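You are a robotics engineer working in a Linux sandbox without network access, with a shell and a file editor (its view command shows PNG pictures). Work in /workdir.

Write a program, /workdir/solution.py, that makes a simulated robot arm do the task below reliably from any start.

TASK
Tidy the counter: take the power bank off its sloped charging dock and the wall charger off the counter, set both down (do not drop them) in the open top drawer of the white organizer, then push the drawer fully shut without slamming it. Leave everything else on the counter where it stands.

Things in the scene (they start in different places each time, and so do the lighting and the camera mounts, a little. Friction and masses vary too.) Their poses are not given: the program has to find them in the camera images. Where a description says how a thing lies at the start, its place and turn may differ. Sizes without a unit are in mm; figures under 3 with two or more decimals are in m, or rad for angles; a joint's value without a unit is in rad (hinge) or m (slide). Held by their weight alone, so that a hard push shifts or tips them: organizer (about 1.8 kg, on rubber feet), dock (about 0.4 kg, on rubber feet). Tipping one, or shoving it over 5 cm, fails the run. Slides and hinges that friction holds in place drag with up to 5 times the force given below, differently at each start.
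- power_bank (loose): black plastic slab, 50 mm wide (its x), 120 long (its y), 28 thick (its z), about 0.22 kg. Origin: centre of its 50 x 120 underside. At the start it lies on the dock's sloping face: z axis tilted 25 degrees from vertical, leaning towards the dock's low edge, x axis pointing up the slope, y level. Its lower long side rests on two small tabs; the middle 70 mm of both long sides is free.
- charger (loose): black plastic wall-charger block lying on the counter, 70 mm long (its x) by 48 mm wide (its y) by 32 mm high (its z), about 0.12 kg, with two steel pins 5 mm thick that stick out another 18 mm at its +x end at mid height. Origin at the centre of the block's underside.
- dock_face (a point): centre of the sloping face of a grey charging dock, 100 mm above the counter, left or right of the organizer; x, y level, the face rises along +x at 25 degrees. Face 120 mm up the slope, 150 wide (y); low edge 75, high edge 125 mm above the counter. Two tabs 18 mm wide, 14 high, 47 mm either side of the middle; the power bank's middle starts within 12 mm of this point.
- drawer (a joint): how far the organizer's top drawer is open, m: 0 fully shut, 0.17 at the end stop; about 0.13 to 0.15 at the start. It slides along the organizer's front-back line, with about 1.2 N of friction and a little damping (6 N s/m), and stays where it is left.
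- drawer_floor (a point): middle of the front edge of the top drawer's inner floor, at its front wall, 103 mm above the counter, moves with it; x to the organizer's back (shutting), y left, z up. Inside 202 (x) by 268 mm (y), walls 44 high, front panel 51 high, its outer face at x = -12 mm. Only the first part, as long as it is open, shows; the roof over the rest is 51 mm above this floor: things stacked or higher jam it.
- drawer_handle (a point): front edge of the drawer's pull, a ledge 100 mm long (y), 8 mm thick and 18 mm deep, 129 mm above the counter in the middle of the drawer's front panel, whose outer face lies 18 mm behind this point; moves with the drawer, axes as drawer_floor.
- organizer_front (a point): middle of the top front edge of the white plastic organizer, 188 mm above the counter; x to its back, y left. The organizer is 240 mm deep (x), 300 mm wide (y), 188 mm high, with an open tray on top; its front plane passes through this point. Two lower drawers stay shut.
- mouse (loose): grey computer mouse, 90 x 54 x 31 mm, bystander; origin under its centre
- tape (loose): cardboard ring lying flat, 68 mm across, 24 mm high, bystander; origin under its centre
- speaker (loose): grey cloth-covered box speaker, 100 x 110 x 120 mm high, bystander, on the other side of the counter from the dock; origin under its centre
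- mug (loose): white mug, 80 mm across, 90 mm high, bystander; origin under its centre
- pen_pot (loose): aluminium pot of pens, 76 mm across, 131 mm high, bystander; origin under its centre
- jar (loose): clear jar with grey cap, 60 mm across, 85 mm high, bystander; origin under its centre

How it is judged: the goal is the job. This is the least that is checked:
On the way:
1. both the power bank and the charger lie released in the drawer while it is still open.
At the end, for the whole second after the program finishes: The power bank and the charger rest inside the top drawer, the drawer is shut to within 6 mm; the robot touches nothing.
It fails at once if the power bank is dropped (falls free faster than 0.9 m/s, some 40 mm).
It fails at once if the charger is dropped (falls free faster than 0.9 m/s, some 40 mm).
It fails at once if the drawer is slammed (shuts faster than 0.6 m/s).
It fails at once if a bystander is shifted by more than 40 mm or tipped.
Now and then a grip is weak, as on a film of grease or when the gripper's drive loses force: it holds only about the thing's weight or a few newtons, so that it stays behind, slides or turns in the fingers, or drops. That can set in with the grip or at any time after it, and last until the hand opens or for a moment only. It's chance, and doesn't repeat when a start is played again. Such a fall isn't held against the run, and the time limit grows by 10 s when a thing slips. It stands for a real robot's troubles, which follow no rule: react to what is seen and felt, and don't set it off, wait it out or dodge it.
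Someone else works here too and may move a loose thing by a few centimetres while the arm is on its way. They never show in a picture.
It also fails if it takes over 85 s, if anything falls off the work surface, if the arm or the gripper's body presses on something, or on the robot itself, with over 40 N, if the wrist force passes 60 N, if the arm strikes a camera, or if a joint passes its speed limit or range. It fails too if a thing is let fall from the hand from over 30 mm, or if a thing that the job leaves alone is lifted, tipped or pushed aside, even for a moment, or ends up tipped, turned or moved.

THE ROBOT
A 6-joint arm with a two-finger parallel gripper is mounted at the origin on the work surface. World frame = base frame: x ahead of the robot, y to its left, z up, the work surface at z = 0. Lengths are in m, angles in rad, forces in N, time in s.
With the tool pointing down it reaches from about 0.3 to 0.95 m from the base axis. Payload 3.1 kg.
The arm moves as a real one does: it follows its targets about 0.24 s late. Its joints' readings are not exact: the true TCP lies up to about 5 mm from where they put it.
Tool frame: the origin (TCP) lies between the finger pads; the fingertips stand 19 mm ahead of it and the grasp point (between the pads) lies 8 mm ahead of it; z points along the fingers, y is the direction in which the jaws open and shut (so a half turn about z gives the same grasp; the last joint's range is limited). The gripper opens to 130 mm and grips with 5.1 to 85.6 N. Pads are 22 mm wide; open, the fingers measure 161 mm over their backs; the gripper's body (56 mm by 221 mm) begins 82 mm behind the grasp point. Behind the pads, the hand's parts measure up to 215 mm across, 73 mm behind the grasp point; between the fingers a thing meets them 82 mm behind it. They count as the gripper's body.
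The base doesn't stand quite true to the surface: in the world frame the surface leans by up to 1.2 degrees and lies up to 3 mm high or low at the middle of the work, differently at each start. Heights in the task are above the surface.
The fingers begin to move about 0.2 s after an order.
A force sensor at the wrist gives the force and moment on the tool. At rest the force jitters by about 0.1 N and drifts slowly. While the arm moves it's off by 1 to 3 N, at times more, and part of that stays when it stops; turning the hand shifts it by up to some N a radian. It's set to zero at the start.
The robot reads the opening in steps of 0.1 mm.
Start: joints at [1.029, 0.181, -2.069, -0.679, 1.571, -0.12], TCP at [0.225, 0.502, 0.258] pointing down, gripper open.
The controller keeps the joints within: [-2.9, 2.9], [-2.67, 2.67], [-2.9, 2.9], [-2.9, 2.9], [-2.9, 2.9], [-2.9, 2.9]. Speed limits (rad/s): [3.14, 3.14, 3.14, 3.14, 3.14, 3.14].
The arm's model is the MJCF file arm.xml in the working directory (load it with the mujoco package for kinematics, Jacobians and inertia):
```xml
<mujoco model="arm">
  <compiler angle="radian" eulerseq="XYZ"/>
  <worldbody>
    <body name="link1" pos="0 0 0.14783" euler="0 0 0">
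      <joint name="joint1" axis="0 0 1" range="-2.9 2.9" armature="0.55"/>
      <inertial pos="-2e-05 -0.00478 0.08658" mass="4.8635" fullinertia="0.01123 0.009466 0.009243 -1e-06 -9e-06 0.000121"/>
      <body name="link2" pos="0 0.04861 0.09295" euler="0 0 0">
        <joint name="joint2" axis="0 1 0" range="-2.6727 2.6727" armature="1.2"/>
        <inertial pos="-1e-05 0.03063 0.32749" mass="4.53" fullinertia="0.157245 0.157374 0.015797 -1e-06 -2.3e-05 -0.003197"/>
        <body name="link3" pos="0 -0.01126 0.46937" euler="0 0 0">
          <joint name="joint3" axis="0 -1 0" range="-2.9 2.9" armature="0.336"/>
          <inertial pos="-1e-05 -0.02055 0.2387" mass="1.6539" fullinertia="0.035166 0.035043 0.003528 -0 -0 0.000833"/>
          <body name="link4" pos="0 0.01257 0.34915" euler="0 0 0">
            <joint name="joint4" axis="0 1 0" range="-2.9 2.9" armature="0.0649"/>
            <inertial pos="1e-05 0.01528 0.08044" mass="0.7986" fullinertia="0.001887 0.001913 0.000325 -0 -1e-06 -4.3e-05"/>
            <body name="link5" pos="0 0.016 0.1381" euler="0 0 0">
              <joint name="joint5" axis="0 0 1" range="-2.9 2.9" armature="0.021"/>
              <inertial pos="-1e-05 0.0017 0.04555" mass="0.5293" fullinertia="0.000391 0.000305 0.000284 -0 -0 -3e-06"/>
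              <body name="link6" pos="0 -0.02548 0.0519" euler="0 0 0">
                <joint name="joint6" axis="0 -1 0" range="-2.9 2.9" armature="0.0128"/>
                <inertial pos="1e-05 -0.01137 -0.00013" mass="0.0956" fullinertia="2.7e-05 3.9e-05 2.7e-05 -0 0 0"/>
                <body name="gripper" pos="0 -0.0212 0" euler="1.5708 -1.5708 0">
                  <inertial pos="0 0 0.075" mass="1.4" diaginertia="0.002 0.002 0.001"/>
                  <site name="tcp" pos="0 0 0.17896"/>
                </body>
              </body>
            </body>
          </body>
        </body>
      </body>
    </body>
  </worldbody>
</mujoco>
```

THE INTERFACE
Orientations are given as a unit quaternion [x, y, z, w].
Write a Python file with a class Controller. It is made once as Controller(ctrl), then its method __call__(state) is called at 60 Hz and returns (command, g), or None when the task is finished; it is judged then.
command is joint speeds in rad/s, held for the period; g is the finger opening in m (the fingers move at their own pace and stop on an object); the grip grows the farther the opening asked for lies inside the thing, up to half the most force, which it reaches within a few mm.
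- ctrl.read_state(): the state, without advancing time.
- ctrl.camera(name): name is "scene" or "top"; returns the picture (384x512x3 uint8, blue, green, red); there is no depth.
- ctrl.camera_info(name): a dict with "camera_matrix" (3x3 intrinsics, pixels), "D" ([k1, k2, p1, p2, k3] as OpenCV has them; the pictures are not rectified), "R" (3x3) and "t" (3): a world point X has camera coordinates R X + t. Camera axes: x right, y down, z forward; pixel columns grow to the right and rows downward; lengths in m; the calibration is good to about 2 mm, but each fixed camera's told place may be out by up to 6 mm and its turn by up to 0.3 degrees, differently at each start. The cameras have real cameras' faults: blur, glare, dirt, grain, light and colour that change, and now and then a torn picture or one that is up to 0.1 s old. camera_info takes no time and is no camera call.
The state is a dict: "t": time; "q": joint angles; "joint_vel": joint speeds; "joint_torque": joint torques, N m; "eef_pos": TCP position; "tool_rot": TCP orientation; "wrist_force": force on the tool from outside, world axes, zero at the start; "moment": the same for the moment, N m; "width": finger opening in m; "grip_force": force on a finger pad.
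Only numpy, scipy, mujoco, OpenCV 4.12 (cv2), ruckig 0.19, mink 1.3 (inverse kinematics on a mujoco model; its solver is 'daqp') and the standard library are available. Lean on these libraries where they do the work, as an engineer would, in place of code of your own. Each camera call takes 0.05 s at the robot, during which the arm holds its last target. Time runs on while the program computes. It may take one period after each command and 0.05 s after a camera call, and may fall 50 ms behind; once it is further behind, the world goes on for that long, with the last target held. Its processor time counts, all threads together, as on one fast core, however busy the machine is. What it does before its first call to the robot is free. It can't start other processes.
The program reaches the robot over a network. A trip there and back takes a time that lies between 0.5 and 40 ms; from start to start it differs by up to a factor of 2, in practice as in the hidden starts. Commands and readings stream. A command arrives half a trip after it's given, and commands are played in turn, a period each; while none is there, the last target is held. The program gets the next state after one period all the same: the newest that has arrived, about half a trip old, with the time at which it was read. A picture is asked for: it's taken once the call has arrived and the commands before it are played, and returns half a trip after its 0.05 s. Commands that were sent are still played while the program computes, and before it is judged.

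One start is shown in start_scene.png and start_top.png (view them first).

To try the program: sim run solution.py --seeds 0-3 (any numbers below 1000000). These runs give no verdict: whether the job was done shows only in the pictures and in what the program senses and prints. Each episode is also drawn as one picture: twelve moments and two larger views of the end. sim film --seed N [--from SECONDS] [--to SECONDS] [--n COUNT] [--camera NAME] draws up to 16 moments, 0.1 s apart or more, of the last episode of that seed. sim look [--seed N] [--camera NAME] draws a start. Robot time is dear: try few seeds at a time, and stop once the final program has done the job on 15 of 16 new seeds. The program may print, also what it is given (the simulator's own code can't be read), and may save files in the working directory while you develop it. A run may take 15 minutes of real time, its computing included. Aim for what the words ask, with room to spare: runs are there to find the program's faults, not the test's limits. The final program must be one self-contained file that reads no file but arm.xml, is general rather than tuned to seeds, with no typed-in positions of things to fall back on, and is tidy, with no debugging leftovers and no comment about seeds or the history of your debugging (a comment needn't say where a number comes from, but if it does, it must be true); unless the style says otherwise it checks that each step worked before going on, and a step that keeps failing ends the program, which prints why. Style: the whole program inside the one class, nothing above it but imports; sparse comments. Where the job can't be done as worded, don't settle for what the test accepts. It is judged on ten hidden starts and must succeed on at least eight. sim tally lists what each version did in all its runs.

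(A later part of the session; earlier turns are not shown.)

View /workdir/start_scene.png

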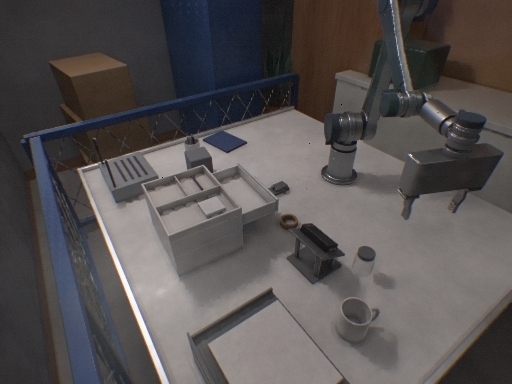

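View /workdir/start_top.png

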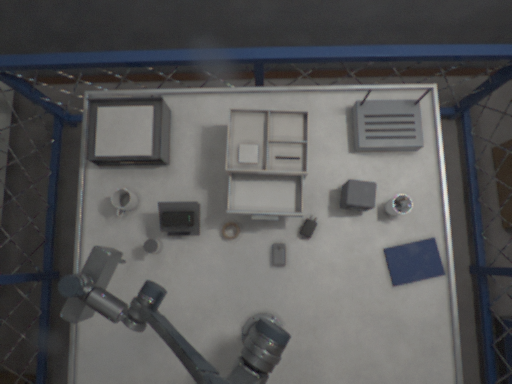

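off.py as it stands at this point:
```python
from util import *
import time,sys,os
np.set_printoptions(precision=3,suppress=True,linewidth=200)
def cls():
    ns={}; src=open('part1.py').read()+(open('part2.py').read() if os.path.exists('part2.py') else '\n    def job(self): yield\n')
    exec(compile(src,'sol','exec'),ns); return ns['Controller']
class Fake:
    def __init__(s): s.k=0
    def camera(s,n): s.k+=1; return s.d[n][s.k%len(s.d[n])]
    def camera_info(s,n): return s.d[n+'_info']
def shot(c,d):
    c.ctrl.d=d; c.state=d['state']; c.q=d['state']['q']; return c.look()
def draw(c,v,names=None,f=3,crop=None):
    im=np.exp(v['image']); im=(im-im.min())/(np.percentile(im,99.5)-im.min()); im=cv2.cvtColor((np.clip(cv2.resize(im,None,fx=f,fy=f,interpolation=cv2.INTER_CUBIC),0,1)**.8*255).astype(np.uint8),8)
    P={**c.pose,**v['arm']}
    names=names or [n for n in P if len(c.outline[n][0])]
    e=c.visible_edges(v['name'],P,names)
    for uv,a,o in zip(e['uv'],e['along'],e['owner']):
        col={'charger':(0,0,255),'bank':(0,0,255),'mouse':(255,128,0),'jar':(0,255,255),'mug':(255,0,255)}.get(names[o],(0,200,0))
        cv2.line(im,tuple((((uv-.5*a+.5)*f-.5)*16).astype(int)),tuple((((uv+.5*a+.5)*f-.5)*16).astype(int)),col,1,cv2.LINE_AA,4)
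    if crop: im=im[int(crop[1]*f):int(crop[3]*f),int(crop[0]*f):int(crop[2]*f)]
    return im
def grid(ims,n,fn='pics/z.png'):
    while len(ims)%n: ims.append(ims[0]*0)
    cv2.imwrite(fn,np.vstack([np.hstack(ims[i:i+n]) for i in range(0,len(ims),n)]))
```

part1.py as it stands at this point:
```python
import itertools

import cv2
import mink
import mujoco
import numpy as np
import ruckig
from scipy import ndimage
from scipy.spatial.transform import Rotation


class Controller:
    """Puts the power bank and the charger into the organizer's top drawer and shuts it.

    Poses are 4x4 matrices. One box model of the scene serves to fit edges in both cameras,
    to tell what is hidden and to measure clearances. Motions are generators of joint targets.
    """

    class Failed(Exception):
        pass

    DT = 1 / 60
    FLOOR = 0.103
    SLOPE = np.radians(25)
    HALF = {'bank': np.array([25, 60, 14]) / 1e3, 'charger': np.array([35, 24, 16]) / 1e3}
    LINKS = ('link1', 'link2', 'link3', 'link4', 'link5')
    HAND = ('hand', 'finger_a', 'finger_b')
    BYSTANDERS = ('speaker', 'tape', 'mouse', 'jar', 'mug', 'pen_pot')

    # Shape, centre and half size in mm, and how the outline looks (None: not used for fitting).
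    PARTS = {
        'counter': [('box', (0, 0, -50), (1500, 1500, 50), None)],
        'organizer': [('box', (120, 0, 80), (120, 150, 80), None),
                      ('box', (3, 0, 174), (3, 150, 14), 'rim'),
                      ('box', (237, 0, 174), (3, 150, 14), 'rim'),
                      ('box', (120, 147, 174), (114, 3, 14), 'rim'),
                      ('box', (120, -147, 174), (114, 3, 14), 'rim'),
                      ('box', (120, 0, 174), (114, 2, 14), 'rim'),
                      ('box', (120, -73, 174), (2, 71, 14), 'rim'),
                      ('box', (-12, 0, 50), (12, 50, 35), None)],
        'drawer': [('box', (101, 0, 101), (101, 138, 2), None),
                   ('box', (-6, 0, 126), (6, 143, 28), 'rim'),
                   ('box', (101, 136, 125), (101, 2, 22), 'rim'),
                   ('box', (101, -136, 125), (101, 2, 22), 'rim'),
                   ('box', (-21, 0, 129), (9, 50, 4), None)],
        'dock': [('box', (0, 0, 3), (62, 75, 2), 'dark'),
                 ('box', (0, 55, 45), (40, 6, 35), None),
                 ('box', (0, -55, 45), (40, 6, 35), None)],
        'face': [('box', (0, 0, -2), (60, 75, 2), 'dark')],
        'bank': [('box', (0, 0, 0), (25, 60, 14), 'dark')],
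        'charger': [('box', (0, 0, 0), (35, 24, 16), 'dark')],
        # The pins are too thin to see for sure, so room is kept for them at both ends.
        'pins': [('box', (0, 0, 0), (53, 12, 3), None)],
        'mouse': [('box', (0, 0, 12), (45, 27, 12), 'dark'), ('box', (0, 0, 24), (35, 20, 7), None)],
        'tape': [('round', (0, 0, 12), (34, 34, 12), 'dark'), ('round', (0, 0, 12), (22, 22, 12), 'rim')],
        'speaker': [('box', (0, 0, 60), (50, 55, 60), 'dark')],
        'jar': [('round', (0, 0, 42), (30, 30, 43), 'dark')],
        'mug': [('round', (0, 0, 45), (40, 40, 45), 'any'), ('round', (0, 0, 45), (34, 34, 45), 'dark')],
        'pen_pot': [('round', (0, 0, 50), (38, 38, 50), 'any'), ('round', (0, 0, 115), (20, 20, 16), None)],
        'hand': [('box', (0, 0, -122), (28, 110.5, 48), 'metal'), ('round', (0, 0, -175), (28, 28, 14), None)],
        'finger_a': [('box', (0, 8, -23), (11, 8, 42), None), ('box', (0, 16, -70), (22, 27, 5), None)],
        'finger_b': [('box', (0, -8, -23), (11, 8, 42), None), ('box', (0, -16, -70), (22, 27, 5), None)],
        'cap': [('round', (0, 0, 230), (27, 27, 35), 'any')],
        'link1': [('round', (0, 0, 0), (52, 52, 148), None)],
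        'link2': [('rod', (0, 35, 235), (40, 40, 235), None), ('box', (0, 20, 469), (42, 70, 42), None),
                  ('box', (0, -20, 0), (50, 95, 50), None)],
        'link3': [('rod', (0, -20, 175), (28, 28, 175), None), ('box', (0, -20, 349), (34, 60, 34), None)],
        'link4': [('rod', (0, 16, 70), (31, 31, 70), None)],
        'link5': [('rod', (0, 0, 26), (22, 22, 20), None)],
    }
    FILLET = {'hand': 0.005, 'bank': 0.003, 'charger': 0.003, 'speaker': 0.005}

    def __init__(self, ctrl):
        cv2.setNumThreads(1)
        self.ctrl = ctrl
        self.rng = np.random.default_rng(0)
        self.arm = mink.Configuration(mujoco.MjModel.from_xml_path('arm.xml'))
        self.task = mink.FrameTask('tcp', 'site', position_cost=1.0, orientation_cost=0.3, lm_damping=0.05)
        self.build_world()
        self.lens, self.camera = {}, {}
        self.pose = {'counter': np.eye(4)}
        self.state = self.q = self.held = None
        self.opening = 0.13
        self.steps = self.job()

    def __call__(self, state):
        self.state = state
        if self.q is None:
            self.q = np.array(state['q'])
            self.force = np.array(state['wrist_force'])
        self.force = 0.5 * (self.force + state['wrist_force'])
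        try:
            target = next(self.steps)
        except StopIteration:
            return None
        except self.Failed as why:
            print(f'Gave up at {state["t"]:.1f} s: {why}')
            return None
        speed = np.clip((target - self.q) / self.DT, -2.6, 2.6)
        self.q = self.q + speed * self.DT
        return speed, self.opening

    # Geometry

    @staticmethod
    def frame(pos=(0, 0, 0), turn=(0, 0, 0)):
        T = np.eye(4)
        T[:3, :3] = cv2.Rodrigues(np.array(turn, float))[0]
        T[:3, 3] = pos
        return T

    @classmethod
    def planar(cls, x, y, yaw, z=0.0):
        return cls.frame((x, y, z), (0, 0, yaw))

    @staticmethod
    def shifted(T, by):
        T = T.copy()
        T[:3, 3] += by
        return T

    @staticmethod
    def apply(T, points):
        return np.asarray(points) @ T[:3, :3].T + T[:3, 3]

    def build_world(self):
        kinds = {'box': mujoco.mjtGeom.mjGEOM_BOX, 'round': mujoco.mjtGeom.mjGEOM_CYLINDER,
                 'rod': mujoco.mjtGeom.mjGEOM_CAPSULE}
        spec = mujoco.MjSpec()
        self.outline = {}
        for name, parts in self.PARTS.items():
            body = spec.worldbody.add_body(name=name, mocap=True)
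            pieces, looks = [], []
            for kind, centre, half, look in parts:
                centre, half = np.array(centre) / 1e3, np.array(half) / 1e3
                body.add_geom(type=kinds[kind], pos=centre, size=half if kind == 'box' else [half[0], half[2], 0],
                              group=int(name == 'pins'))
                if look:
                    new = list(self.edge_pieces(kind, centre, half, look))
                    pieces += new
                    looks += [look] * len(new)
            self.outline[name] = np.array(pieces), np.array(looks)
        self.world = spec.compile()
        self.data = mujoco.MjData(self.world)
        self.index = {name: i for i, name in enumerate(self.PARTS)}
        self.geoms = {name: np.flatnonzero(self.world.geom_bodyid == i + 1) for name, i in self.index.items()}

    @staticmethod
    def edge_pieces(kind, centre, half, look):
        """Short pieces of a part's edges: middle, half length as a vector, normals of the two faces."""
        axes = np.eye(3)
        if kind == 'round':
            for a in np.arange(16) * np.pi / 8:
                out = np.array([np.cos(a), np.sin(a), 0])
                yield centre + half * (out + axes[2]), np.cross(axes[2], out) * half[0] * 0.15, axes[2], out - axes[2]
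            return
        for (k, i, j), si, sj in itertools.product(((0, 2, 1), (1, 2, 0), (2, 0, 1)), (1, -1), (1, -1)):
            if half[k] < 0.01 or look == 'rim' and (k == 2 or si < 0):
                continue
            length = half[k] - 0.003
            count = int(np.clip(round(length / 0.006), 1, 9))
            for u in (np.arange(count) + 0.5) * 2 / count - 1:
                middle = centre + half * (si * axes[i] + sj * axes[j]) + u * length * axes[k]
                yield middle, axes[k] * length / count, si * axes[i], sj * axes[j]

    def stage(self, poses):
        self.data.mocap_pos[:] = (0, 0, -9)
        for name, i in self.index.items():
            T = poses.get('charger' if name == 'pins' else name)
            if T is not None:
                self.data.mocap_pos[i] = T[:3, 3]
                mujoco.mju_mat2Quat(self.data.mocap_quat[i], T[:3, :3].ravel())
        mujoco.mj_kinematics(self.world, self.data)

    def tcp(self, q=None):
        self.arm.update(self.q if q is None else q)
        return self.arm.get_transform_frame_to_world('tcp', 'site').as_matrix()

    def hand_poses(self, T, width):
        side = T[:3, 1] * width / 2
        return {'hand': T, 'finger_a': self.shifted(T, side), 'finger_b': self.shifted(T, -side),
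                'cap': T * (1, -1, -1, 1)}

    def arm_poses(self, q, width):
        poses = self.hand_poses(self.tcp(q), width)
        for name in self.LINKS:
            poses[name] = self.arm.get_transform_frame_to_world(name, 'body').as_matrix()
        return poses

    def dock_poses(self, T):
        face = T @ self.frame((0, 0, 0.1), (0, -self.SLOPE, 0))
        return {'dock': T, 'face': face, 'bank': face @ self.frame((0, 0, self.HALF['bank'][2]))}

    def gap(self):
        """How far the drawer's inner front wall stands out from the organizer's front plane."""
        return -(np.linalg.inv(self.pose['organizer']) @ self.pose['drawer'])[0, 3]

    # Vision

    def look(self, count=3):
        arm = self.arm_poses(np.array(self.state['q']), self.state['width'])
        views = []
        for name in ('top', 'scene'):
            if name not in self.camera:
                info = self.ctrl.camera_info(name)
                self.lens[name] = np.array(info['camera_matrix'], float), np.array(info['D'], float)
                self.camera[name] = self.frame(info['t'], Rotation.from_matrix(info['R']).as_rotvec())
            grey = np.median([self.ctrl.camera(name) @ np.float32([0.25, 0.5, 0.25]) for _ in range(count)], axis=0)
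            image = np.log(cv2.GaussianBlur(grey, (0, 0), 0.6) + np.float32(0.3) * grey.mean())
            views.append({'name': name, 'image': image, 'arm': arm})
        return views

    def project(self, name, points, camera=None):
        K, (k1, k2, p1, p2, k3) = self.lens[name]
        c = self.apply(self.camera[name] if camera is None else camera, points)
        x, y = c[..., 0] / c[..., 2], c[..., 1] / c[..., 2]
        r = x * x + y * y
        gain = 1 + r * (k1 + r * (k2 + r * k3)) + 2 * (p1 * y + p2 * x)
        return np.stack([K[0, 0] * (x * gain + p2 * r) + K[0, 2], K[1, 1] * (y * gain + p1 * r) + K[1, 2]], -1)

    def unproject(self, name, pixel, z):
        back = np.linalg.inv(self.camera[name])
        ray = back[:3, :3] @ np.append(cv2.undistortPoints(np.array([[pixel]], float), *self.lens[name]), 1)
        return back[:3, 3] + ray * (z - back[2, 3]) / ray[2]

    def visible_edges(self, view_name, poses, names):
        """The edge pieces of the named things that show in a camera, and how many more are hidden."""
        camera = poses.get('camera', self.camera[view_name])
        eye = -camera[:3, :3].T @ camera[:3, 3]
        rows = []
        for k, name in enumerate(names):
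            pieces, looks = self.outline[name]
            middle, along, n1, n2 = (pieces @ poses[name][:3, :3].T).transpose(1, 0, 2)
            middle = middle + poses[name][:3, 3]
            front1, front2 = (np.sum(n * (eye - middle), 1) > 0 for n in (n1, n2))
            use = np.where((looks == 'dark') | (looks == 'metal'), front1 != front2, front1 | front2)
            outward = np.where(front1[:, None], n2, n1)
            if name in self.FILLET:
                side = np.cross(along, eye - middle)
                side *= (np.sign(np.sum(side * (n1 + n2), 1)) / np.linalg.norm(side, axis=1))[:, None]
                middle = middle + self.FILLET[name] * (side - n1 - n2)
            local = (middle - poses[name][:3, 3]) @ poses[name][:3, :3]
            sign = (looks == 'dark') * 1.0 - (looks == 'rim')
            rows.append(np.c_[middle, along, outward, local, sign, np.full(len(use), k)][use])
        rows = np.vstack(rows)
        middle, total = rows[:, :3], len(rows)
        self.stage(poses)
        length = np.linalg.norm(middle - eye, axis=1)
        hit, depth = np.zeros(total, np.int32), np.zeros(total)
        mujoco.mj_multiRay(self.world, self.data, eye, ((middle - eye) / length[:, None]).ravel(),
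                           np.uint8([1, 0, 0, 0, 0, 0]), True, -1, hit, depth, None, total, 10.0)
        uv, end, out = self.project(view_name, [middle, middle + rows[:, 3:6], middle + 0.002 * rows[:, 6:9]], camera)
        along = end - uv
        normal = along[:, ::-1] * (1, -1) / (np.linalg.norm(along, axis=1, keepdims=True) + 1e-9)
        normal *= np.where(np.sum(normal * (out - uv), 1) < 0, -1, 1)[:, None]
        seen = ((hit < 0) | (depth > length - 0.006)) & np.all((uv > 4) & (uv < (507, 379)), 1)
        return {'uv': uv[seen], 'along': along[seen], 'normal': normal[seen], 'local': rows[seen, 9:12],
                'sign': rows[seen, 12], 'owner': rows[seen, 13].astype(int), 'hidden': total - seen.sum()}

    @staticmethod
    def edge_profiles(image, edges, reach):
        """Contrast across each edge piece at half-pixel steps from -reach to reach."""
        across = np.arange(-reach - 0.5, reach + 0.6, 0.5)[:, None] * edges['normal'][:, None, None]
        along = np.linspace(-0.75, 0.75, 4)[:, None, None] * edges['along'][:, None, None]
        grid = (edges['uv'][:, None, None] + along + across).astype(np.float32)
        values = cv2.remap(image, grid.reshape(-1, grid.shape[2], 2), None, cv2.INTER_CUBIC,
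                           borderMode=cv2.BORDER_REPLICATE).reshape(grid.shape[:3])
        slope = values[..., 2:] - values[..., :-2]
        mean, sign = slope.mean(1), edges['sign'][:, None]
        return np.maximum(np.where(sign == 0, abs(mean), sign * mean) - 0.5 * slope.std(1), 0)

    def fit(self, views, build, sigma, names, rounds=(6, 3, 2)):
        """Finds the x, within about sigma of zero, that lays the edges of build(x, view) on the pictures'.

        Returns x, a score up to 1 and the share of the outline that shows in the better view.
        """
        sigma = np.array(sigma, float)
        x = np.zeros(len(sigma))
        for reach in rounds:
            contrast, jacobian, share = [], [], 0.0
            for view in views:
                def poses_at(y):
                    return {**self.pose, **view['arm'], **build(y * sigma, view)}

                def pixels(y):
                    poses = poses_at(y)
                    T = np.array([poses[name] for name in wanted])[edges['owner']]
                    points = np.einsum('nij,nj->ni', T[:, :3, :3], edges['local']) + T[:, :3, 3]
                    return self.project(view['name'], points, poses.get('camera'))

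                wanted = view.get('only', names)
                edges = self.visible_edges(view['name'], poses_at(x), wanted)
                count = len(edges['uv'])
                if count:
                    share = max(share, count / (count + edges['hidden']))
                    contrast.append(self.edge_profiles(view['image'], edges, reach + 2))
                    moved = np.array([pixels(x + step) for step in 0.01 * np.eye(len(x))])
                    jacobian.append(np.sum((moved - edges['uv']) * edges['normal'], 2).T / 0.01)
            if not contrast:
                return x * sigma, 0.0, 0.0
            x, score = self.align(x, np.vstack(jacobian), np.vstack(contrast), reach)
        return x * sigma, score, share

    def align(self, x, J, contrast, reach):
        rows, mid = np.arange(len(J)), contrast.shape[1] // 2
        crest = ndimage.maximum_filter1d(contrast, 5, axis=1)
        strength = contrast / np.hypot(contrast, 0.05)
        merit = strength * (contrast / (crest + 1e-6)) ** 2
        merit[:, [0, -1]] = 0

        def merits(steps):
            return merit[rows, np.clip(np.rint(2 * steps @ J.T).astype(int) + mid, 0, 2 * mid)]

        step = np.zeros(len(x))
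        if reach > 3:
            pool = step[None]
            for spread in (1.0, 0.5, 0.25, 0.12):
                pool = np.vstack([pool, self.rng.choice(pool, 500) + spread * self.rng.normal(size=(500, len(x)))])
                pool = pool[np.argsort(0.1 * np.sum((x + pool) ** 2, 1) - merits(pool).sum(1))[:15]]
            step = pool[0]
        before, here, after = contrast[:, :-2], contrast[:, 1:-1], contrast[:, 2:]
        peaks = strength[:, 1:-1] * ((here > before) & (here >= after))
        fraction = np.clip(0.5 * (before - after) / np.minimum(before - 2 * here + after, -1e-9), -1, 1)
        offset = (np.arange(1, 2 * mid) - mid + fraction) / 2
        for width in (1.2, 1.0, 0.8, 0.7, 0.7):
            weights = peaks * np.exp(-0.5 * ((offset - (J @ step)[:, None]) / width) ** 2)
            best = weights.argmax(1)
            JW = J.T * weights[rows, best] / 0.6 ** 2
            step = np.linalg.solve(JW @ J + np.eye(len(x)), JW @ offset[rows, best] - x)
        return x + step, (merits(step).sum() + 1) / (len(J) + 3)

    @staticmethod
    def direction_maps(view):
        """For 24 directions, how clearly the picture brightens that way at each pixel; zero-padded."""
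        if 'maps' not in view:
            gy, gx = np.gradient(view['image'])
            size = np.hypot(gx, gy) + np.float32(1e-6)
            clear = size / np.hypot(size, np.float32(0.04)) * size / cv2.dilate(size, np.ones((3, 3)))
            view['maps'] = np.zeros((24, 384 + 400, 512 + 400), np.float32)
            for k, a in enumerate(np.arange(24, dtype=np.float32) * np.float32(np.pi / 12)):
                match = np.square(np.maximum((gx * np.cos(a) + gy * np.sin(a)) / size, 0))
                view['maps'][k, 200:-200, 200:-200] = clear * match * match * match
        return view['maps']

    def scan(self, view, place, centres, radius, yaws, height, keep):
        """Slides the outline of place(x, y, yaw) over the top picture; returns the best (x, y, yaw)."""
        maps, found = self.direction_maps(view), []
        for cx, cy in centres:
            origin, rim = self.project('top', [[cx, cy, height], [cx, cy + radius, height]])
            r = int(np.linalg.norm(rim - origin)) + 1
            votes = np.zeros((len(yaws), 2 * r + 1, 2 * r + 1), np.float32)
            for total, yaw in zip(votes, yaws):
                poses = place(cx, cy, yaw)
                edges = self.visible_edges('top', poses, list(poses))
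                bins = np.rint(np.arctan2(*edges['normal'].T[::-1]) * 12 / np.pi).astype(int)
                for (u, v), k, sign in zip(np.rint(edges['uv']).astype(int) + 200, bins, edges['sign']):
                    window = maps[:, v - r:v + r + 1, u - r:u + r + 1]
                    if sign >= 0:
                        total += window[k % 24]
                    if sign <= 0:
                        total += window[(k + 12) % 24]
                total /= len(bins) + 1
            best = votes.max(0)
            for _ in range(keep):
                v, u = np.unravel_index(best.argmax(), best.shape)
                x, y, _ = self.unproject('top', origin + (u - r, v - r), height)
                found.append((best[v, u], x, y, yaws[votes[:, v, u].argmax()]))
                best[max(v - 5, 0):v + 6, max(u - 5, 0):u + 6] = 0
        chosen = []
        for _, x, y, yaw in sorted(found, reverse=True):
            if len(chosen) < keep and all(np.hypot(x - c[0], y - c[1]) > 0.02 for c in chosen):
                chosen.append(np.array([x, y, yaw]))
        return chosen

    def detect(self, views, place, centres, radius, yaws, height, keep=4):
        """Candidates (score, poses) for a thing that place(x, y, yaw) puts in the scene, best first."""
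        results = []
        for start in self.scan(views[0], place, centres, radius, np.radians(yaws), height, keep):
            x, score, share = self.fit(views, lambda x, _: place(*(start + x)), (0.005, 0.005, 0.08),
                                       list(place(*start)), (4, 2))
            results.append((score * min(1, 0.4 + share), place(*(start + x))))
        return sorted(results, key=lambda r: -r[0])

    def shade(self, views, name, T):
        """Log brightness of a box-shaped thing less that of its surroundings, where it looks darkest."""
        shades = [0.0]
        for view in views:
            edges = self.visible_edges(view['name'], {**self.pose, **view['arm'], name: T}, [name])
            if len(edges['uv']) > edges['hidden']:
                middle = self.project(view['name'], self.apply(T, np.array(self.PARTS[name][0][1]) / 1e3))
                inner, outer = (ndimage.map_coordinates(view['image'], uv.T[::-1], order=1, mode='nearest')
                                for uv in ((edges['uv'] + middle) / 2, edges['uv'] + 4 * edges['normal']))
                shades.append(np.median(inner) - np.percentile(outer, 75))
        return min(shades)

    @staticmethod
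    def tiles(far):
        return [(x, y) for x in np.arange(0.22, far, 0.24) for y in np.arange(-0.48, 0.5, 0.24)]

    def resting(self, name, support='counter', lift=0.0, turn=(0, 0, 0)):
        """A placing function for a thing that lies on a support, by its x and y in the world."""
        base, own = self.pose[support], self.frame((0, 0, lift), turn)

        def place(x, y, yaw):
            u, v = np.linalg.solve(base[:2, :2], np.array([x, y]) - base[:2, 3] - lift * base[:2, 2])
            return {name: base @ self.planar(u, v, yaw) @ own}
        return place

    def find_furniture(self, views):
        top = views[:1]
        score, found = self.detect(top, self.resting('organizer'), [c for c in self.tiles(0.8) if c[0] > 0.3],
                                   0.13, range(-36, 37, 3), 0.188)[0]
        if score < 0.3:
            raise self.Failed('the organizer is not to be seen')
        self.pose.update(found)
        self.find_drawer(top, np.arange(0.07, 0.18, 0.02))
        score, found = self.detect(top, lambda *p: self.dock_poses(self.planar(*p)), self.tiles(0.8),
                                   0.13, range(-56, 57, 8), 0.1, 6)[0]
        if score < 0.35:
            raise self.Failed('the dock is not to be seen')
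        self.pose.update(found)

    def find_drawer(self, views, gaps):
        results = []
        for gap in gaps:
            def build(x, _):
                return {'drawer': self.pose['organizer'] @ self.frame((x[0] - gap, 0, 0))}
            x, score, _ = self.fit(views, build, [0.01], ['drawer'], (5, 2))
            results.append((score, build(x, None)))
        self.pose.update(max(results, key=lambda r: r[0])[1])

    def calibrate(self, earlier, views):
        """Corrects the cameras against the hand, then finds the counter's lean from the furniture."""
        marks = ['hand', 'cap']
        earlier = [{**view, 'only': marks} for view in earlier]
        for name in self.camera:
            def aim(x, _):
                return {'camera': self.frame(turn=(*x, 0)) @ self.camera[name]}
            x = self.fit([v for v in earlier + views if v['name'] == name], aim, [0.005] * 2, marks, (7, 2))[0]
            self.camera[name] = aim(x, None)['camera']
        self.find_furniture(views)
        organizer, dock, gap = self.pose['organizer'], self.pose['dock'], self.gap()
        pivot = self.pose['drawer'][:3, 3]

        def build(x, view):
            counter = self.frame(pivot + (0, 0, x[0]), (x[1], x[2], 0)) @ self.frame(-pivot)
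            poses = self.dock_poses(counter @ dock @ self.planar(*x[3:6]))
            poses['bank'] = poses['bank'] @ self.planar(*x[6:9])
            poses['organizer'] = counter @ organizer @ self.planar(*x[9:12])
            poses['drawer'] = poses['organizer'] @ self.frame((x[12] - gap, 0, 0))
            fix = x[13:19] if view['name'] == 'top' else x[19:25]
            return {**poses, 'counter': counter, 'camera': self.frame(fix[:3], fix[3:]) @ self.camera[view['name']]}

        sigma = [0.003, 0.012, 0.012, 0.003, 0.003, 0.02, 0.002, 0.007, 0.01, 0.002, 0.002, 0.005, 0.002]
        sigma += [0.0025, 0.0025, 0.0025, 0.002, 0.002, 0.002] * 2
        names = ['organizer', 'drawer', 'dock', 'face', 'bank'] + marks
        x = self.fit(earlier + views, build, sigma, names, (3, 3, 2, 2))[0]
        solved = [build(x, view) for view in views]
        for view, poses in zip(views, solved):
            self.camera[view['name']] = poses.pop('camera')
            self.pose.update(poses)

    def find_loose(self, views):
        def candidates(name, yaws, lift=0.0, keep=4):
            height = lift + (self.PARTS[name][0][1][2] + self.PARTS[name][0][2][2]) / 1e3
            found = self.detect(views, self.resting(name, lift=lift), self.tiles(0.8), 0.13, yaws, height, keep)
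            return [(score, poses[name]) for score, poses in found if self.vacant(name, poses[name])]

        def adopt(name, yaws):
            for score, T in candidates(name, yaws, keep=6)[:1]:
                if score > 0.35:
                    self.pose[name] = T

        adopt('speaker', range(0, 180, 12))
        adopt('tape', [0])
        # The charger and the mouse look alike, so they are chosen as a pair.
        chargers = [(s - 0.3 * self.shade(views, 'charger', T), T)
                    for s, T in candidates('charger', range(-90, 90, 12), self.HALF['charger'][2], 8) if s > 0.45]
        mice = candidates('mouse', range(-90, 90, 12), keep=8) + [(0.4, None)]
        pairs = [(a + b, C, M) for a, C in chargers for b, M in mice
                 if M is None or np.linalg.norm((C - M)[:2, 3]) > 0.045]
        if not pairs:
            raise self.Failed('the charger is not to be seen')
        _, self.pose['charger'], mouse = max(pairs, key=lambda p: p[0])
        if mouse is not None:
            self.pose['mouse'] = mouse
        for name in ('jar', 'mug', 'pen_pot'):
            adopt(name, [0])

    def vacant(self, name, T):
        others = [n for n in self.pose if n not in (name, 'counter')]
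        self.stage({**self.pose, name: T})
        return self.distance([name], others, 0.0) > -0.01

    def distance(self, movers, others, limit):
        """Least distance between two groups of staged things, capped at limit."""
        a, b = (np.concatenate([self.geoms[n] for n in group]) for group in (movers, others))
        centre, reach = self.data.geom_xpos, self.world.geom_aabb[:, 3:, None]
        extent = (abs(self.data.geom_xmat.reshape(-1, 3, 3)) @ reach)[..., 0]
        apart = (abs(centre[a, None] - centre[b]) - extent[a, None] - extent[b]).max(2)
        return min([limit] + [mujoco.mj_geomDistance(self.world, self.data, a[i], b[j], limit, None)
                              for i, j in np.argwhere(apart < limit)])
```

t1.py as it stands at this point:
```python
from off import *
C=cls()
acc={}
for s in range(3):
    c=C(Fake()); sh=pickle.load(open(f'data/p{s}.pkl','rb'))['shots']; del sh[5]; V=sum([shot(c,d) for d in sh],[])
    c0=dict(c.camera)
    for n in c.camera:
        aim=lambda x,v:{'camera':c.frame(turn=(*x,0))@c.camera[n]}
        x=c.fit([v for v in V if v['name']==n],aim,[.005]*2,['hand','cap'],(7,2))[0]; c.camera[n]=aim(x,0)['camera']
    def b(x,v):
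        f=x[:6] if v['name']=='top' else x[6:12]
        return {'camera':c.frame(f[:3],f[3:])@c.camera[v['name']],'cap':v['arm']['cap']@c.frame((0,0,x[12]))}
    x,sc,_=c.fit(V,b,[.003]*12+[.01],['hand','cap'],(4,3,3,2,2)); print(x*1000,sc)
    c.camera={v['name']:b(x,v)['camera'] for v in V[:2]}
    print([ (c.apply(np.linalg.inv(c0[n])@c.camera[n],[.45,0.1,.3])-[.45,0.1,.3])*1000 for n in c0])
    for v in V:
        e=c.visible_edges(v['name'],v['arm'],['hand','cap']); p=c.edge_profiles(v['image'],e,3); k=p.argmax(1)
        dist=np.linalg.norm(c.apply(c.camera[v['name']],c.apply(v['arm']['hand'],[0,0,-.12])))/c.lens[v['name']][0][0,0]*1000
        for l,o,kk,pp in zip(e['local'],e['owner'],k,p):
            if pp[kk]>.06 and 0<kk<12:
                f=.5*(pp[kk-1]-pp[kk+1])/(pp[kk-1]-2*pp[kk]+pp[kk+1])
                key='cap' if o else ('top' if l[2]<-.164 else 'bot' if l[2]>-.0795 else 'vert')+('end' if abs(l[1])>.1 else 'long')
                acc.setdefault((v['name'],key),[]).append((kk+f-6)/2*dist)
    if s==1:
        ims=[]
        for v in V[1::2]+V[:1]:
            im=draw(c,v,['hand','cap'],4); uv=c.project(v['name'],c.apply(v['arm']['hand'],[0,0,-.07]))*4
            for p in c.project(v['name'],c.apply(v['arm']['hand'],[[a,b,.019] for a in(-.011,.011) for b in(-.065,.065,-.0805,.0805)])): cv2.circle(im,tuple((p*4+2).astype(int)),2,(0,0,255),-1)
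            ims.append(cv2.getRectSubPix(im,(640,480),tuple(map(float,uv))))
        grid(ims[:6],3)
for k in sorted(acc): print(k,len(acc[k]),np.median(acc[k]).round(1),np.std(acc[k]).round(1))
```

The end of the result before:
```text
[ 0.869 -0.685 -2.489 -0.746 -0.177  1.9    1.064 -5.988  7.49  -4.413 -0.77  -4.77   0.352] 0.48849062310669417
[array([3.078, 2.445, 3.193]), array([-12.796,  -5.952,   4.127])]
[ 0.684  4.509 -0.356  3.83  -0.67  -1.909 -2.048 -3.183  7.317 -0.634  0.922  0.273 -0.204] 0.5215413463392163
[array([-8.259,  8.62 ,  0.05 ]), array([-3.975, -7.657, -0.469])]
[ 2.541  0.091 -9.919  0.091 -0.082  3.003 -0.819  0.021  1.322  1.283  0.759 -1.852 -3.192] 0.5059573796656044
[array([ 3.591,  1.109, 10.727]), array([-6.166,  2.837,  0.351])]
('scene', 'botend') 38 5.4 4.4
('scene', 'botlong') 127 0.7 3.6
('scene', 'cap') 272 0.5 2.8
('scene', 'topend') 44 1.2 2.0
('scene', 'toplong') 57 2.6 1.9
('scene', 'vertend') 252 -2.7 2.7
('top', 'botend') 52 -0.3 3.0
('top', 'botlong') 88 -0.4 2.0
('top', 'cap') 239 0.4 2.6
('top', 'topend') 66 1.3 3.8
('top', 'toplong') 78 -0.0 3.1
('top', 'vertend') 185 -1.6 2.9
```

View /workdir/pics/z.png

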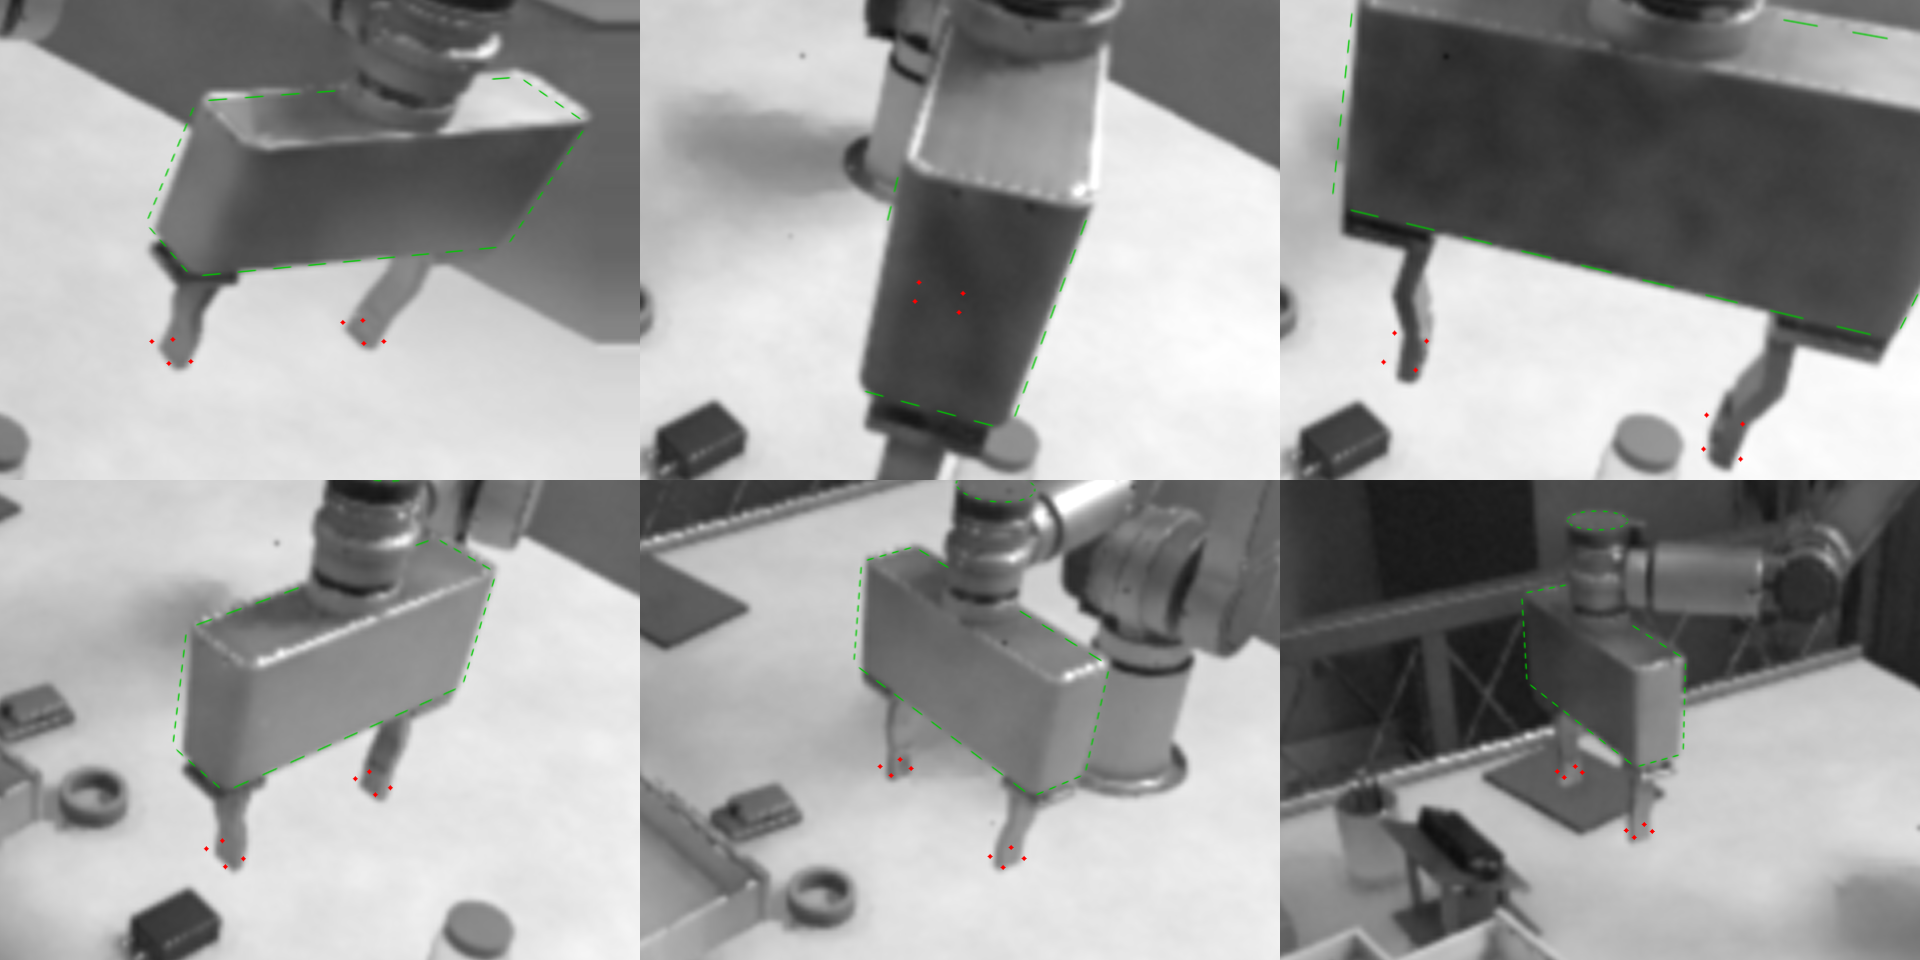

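```bash
cd /workdir; python - <<'E'
s=open('part1.py').read()
s=s.replace("""            if name in self.FILLET:
                side = np.cross(along, eye - middle)
                side *= (np.sign(np.sum(side * (n1 + n2), 1)) / np.linalg.norm(side, axis=1))[:, None]
                middle = middle + self.FILLET[name] * (side - n1 - n2)
""","""            aim, slack = middle, np.where(looks == 'metal', 0.04, -0.006)
            if name in self.FILLET:
                side = np.cross(along, eye - middle)
                side *= (np.sign(np.sum(side * (n1 + n2), 1)) / np.linalg.norm(side, axis=1))[:, None]
                aim = middle + 0.002 * side
                middle = middle + np.where(pieces[:, 1, 2:], *self.FILLET[name]) * (side - n1 - n2)
""").replace("np.full(len(use), k)][use]","np.full(len(use), k), aim - eye, slack][use]")
s=s.replace("length = np.linalg.norm(middle - eye, axis=1)","length = np.linalg.norm(rows[:, 14:17], axis=1)").replace("((middle - eye) / length","(rows[:, 14:17] / length").replace("length - 0.006))","length + rows[:, 17]))")
s=s.replace("(0, 0, -122), (28, 110.5, 48), 'metal'), ('round', (0, 0, -175)","(0, 0, -124), (28, 110.5, 50), 'metal'), ('round', (0, 0, -186)").replace("(0, 0, 230), (27, 27, 35)","(0, 0, 232), (27, 27, 35)")
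s=s.replace("    FILLET = {'hand': 0.005, 'bank': 0.003, 'charger': 0.003, 'speaker': 0.005}","    # Radii of upright and of level edges.\n    FILLET = {'hand': (0.012, 0.005), 'bank': (0.003, 0.003), 'charger': (0.003, 0.003), 'speaker': (0.005, 0.005)}")
s=s.replace("[('box', (0, 8, -23), (11, 8, 42), None), ('box', (0, 16, -70), (22, 27, 5), None)]","[('box', (0, 4.5, 3), (11, 4.5, 16), None), ('box', (0, 8, -39), (12, 8, 26), None),\n                     ('box', (0, 21, -70), (24, 22, 5), None)]")
s=s.replace("[('box', (0, -8, -23), (11, 8, 42), None), ('box', (0, -16, -70), (22, 27, 5), None)]","[('box', (0, -4.5, 3), (11, 4.5, 16), None), ('box', (0, -8, -39), (12, 8, 26), None),\n                     ('box', (0, -21, -70), (24, 22, 5), None)]")
open('part1.py','w').write(s)
E
sed -i 's/l\[2\]<-.164/l[2]<-.1685/' t1.py; python t1.py
cat > t2.py <<'E'
from off import *
C=cls(); ims=[]
for s in range(3):
  d=pickle.load(open(f'data/p{s}.pkl','rb')); sh=d['shots']
  T=[st for tag,_,_,st in d['log'] if tag=='touch']; p=T[-2]['eef_pos']
  for use in ([0,4],[0,6],[0,4,7]):
    c=C(Fake()); V=[shot(c,sh[k]) for k in use]; t=time.process_time()
    c.calibrate(sum(V[1:],[]),V[0]); t1=time.process_time(); c.find_loose(V[0])
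    P=c.pose
    print(s,use,'tip above counter at touch %.1f'%(c.apply(np.linalg.inv(P['counter']),p)[2]*1000-19),P['counter'][:2,2]*57.3,P['drawer'][:3,3]*1000,'%.1f'%(c.gap()*1000),P['bank'][:3,3]*1000,(np.linalg.inv(P['face'])@P['bank'])[:2,3]*1000,'%.2f %.2f'%(t1-t,time.process_time()-t1))
  ims+=[draw(c,V[0][0],crop=(80,70,440,270),f=2.5),draw(c,V[0][1],crop=(60,130,420,330),f=2.5)]
grid(ims,2)
E
OMP_NUM_THREADS=1 python t2.py
```

View /workdir/pics/z.png

```text
[ 3.251 -1.42  -2.897 -1.061 -2.887  2.696 -1.403 -6.415  5.162 -5.197  3.748 -4.835 -2.136] 0.5680863019268066
[array([3.345, 2.705, 3.897]), array([-11.191,  -4.368,   5.249])]
[ 2.787  5.685 -0.708  5.315 -2.264 -0.516 -0.84  -2.743  7.706 -0.06   2.569 -2.453 -2.139] 0.6124434336865014
[array([-7.966,  8.653,  0.567]), array([-5.271, -6.615, -1.265])]
[ 3.899  0.041 -8.115  0.195 -1.681  2.653  4.156  1.087  6.363  3.389 -2.577 -2.51  -2.707] 0.5804678546506409
[array([3.142, 0.81 , 8.949]), array([-9.459,  0.813, -3.902])]
('scene', 'botlong') 84 -0.0 3.1
('scene', 'cap') 276 1.8 2.7
('scene', 'topend') 56 -0.1 3.6
('scene', 'toplong') 108 -0.1 1.9
('scene', 'vertend') 243 -0.5 1.9
('scene', 'vertlong') 53 -0.9 3.1
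('top', 'botend') 51 -0.3 2.8
('top', 'botlong') 84 -0.6 1.9
('top', 'cap') 238 0.3 2.8
('top', 'topend') 64 0.2 2.9
('top', 'toplong') 89 -0.3 3.0
('top', 'vertend') 229 -0.6 3.1
('top', 'vertlong') 16 0.6 0.9
0 [0, 4] tip above counter at touch 2.9 [ 0.407 -0.472] [486.564  -5.974  -2.972] 142.7 [497.979 315.58  111.297] [-2.345  0.895] 0.52 0.45
0 [0, 6] tip above counter at touch 3.0 [ 0.513 -0.526] [485.51   -6.037  -3.222] 142.7 [497.393 315.596 111.397] [-2.188  0.912] 0.49 0.48
0 [0, 4, 7] tip above counter at touch 2.2 [ 0.503 -0.461] [486.097  -6.749  -2.766] 143.0 [498.089 315.192 111.458] [-2.272  0.96 ] 0.54 0.49
1 [0, 4] tip above counter at touch 3.2 [1.104 0.004] [571.427 -36.243  -5.211] 133.4 [ 536.166 -382.588  108.178] [-0.05  -4.837] 0.53 0.49
1 [0, 6] tip above counter at touch 4.4 [ 1.205 -0.149] [570.064 -36.291  -6.238] 133.6 [ 534.803 -383.362  106.193] [-0.292 -4.541] 0.53 0.50
1 [0, 4, 7] tip above counter at touch 4.1 [ 1.236 -0.057] [570.528 -37.394  -6.558] 133.9 [ 535.114 -384.795  106.401] [-0.414 -4.593] 0.55 0.47
2 [0, 4] tip above counter at touch 2.1 [ 0.532 -1.061] [490.296 -74.417  -6.032] 137.7 [ 496.116 -413.669   99.646] [-1.654 -0.497] 0.50 0.46
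2 [0, 6] tip above counter at touch 4.1 [ 0.585 -1.164] [488.57  -74.778  -7.777] 137.9 [ 494.062 -415.413   97.254] [-1.682 -1.17 ] 0.49 0.46
2 [0, 4, 7] tip above counter at touch 2.8 [ 0.558 -1.144] [489.797 -74.133  -6.46 ] 137.8 [ 495.17  -414.687   98.672] [-1.721 -1.546] 0.53 0.46
```

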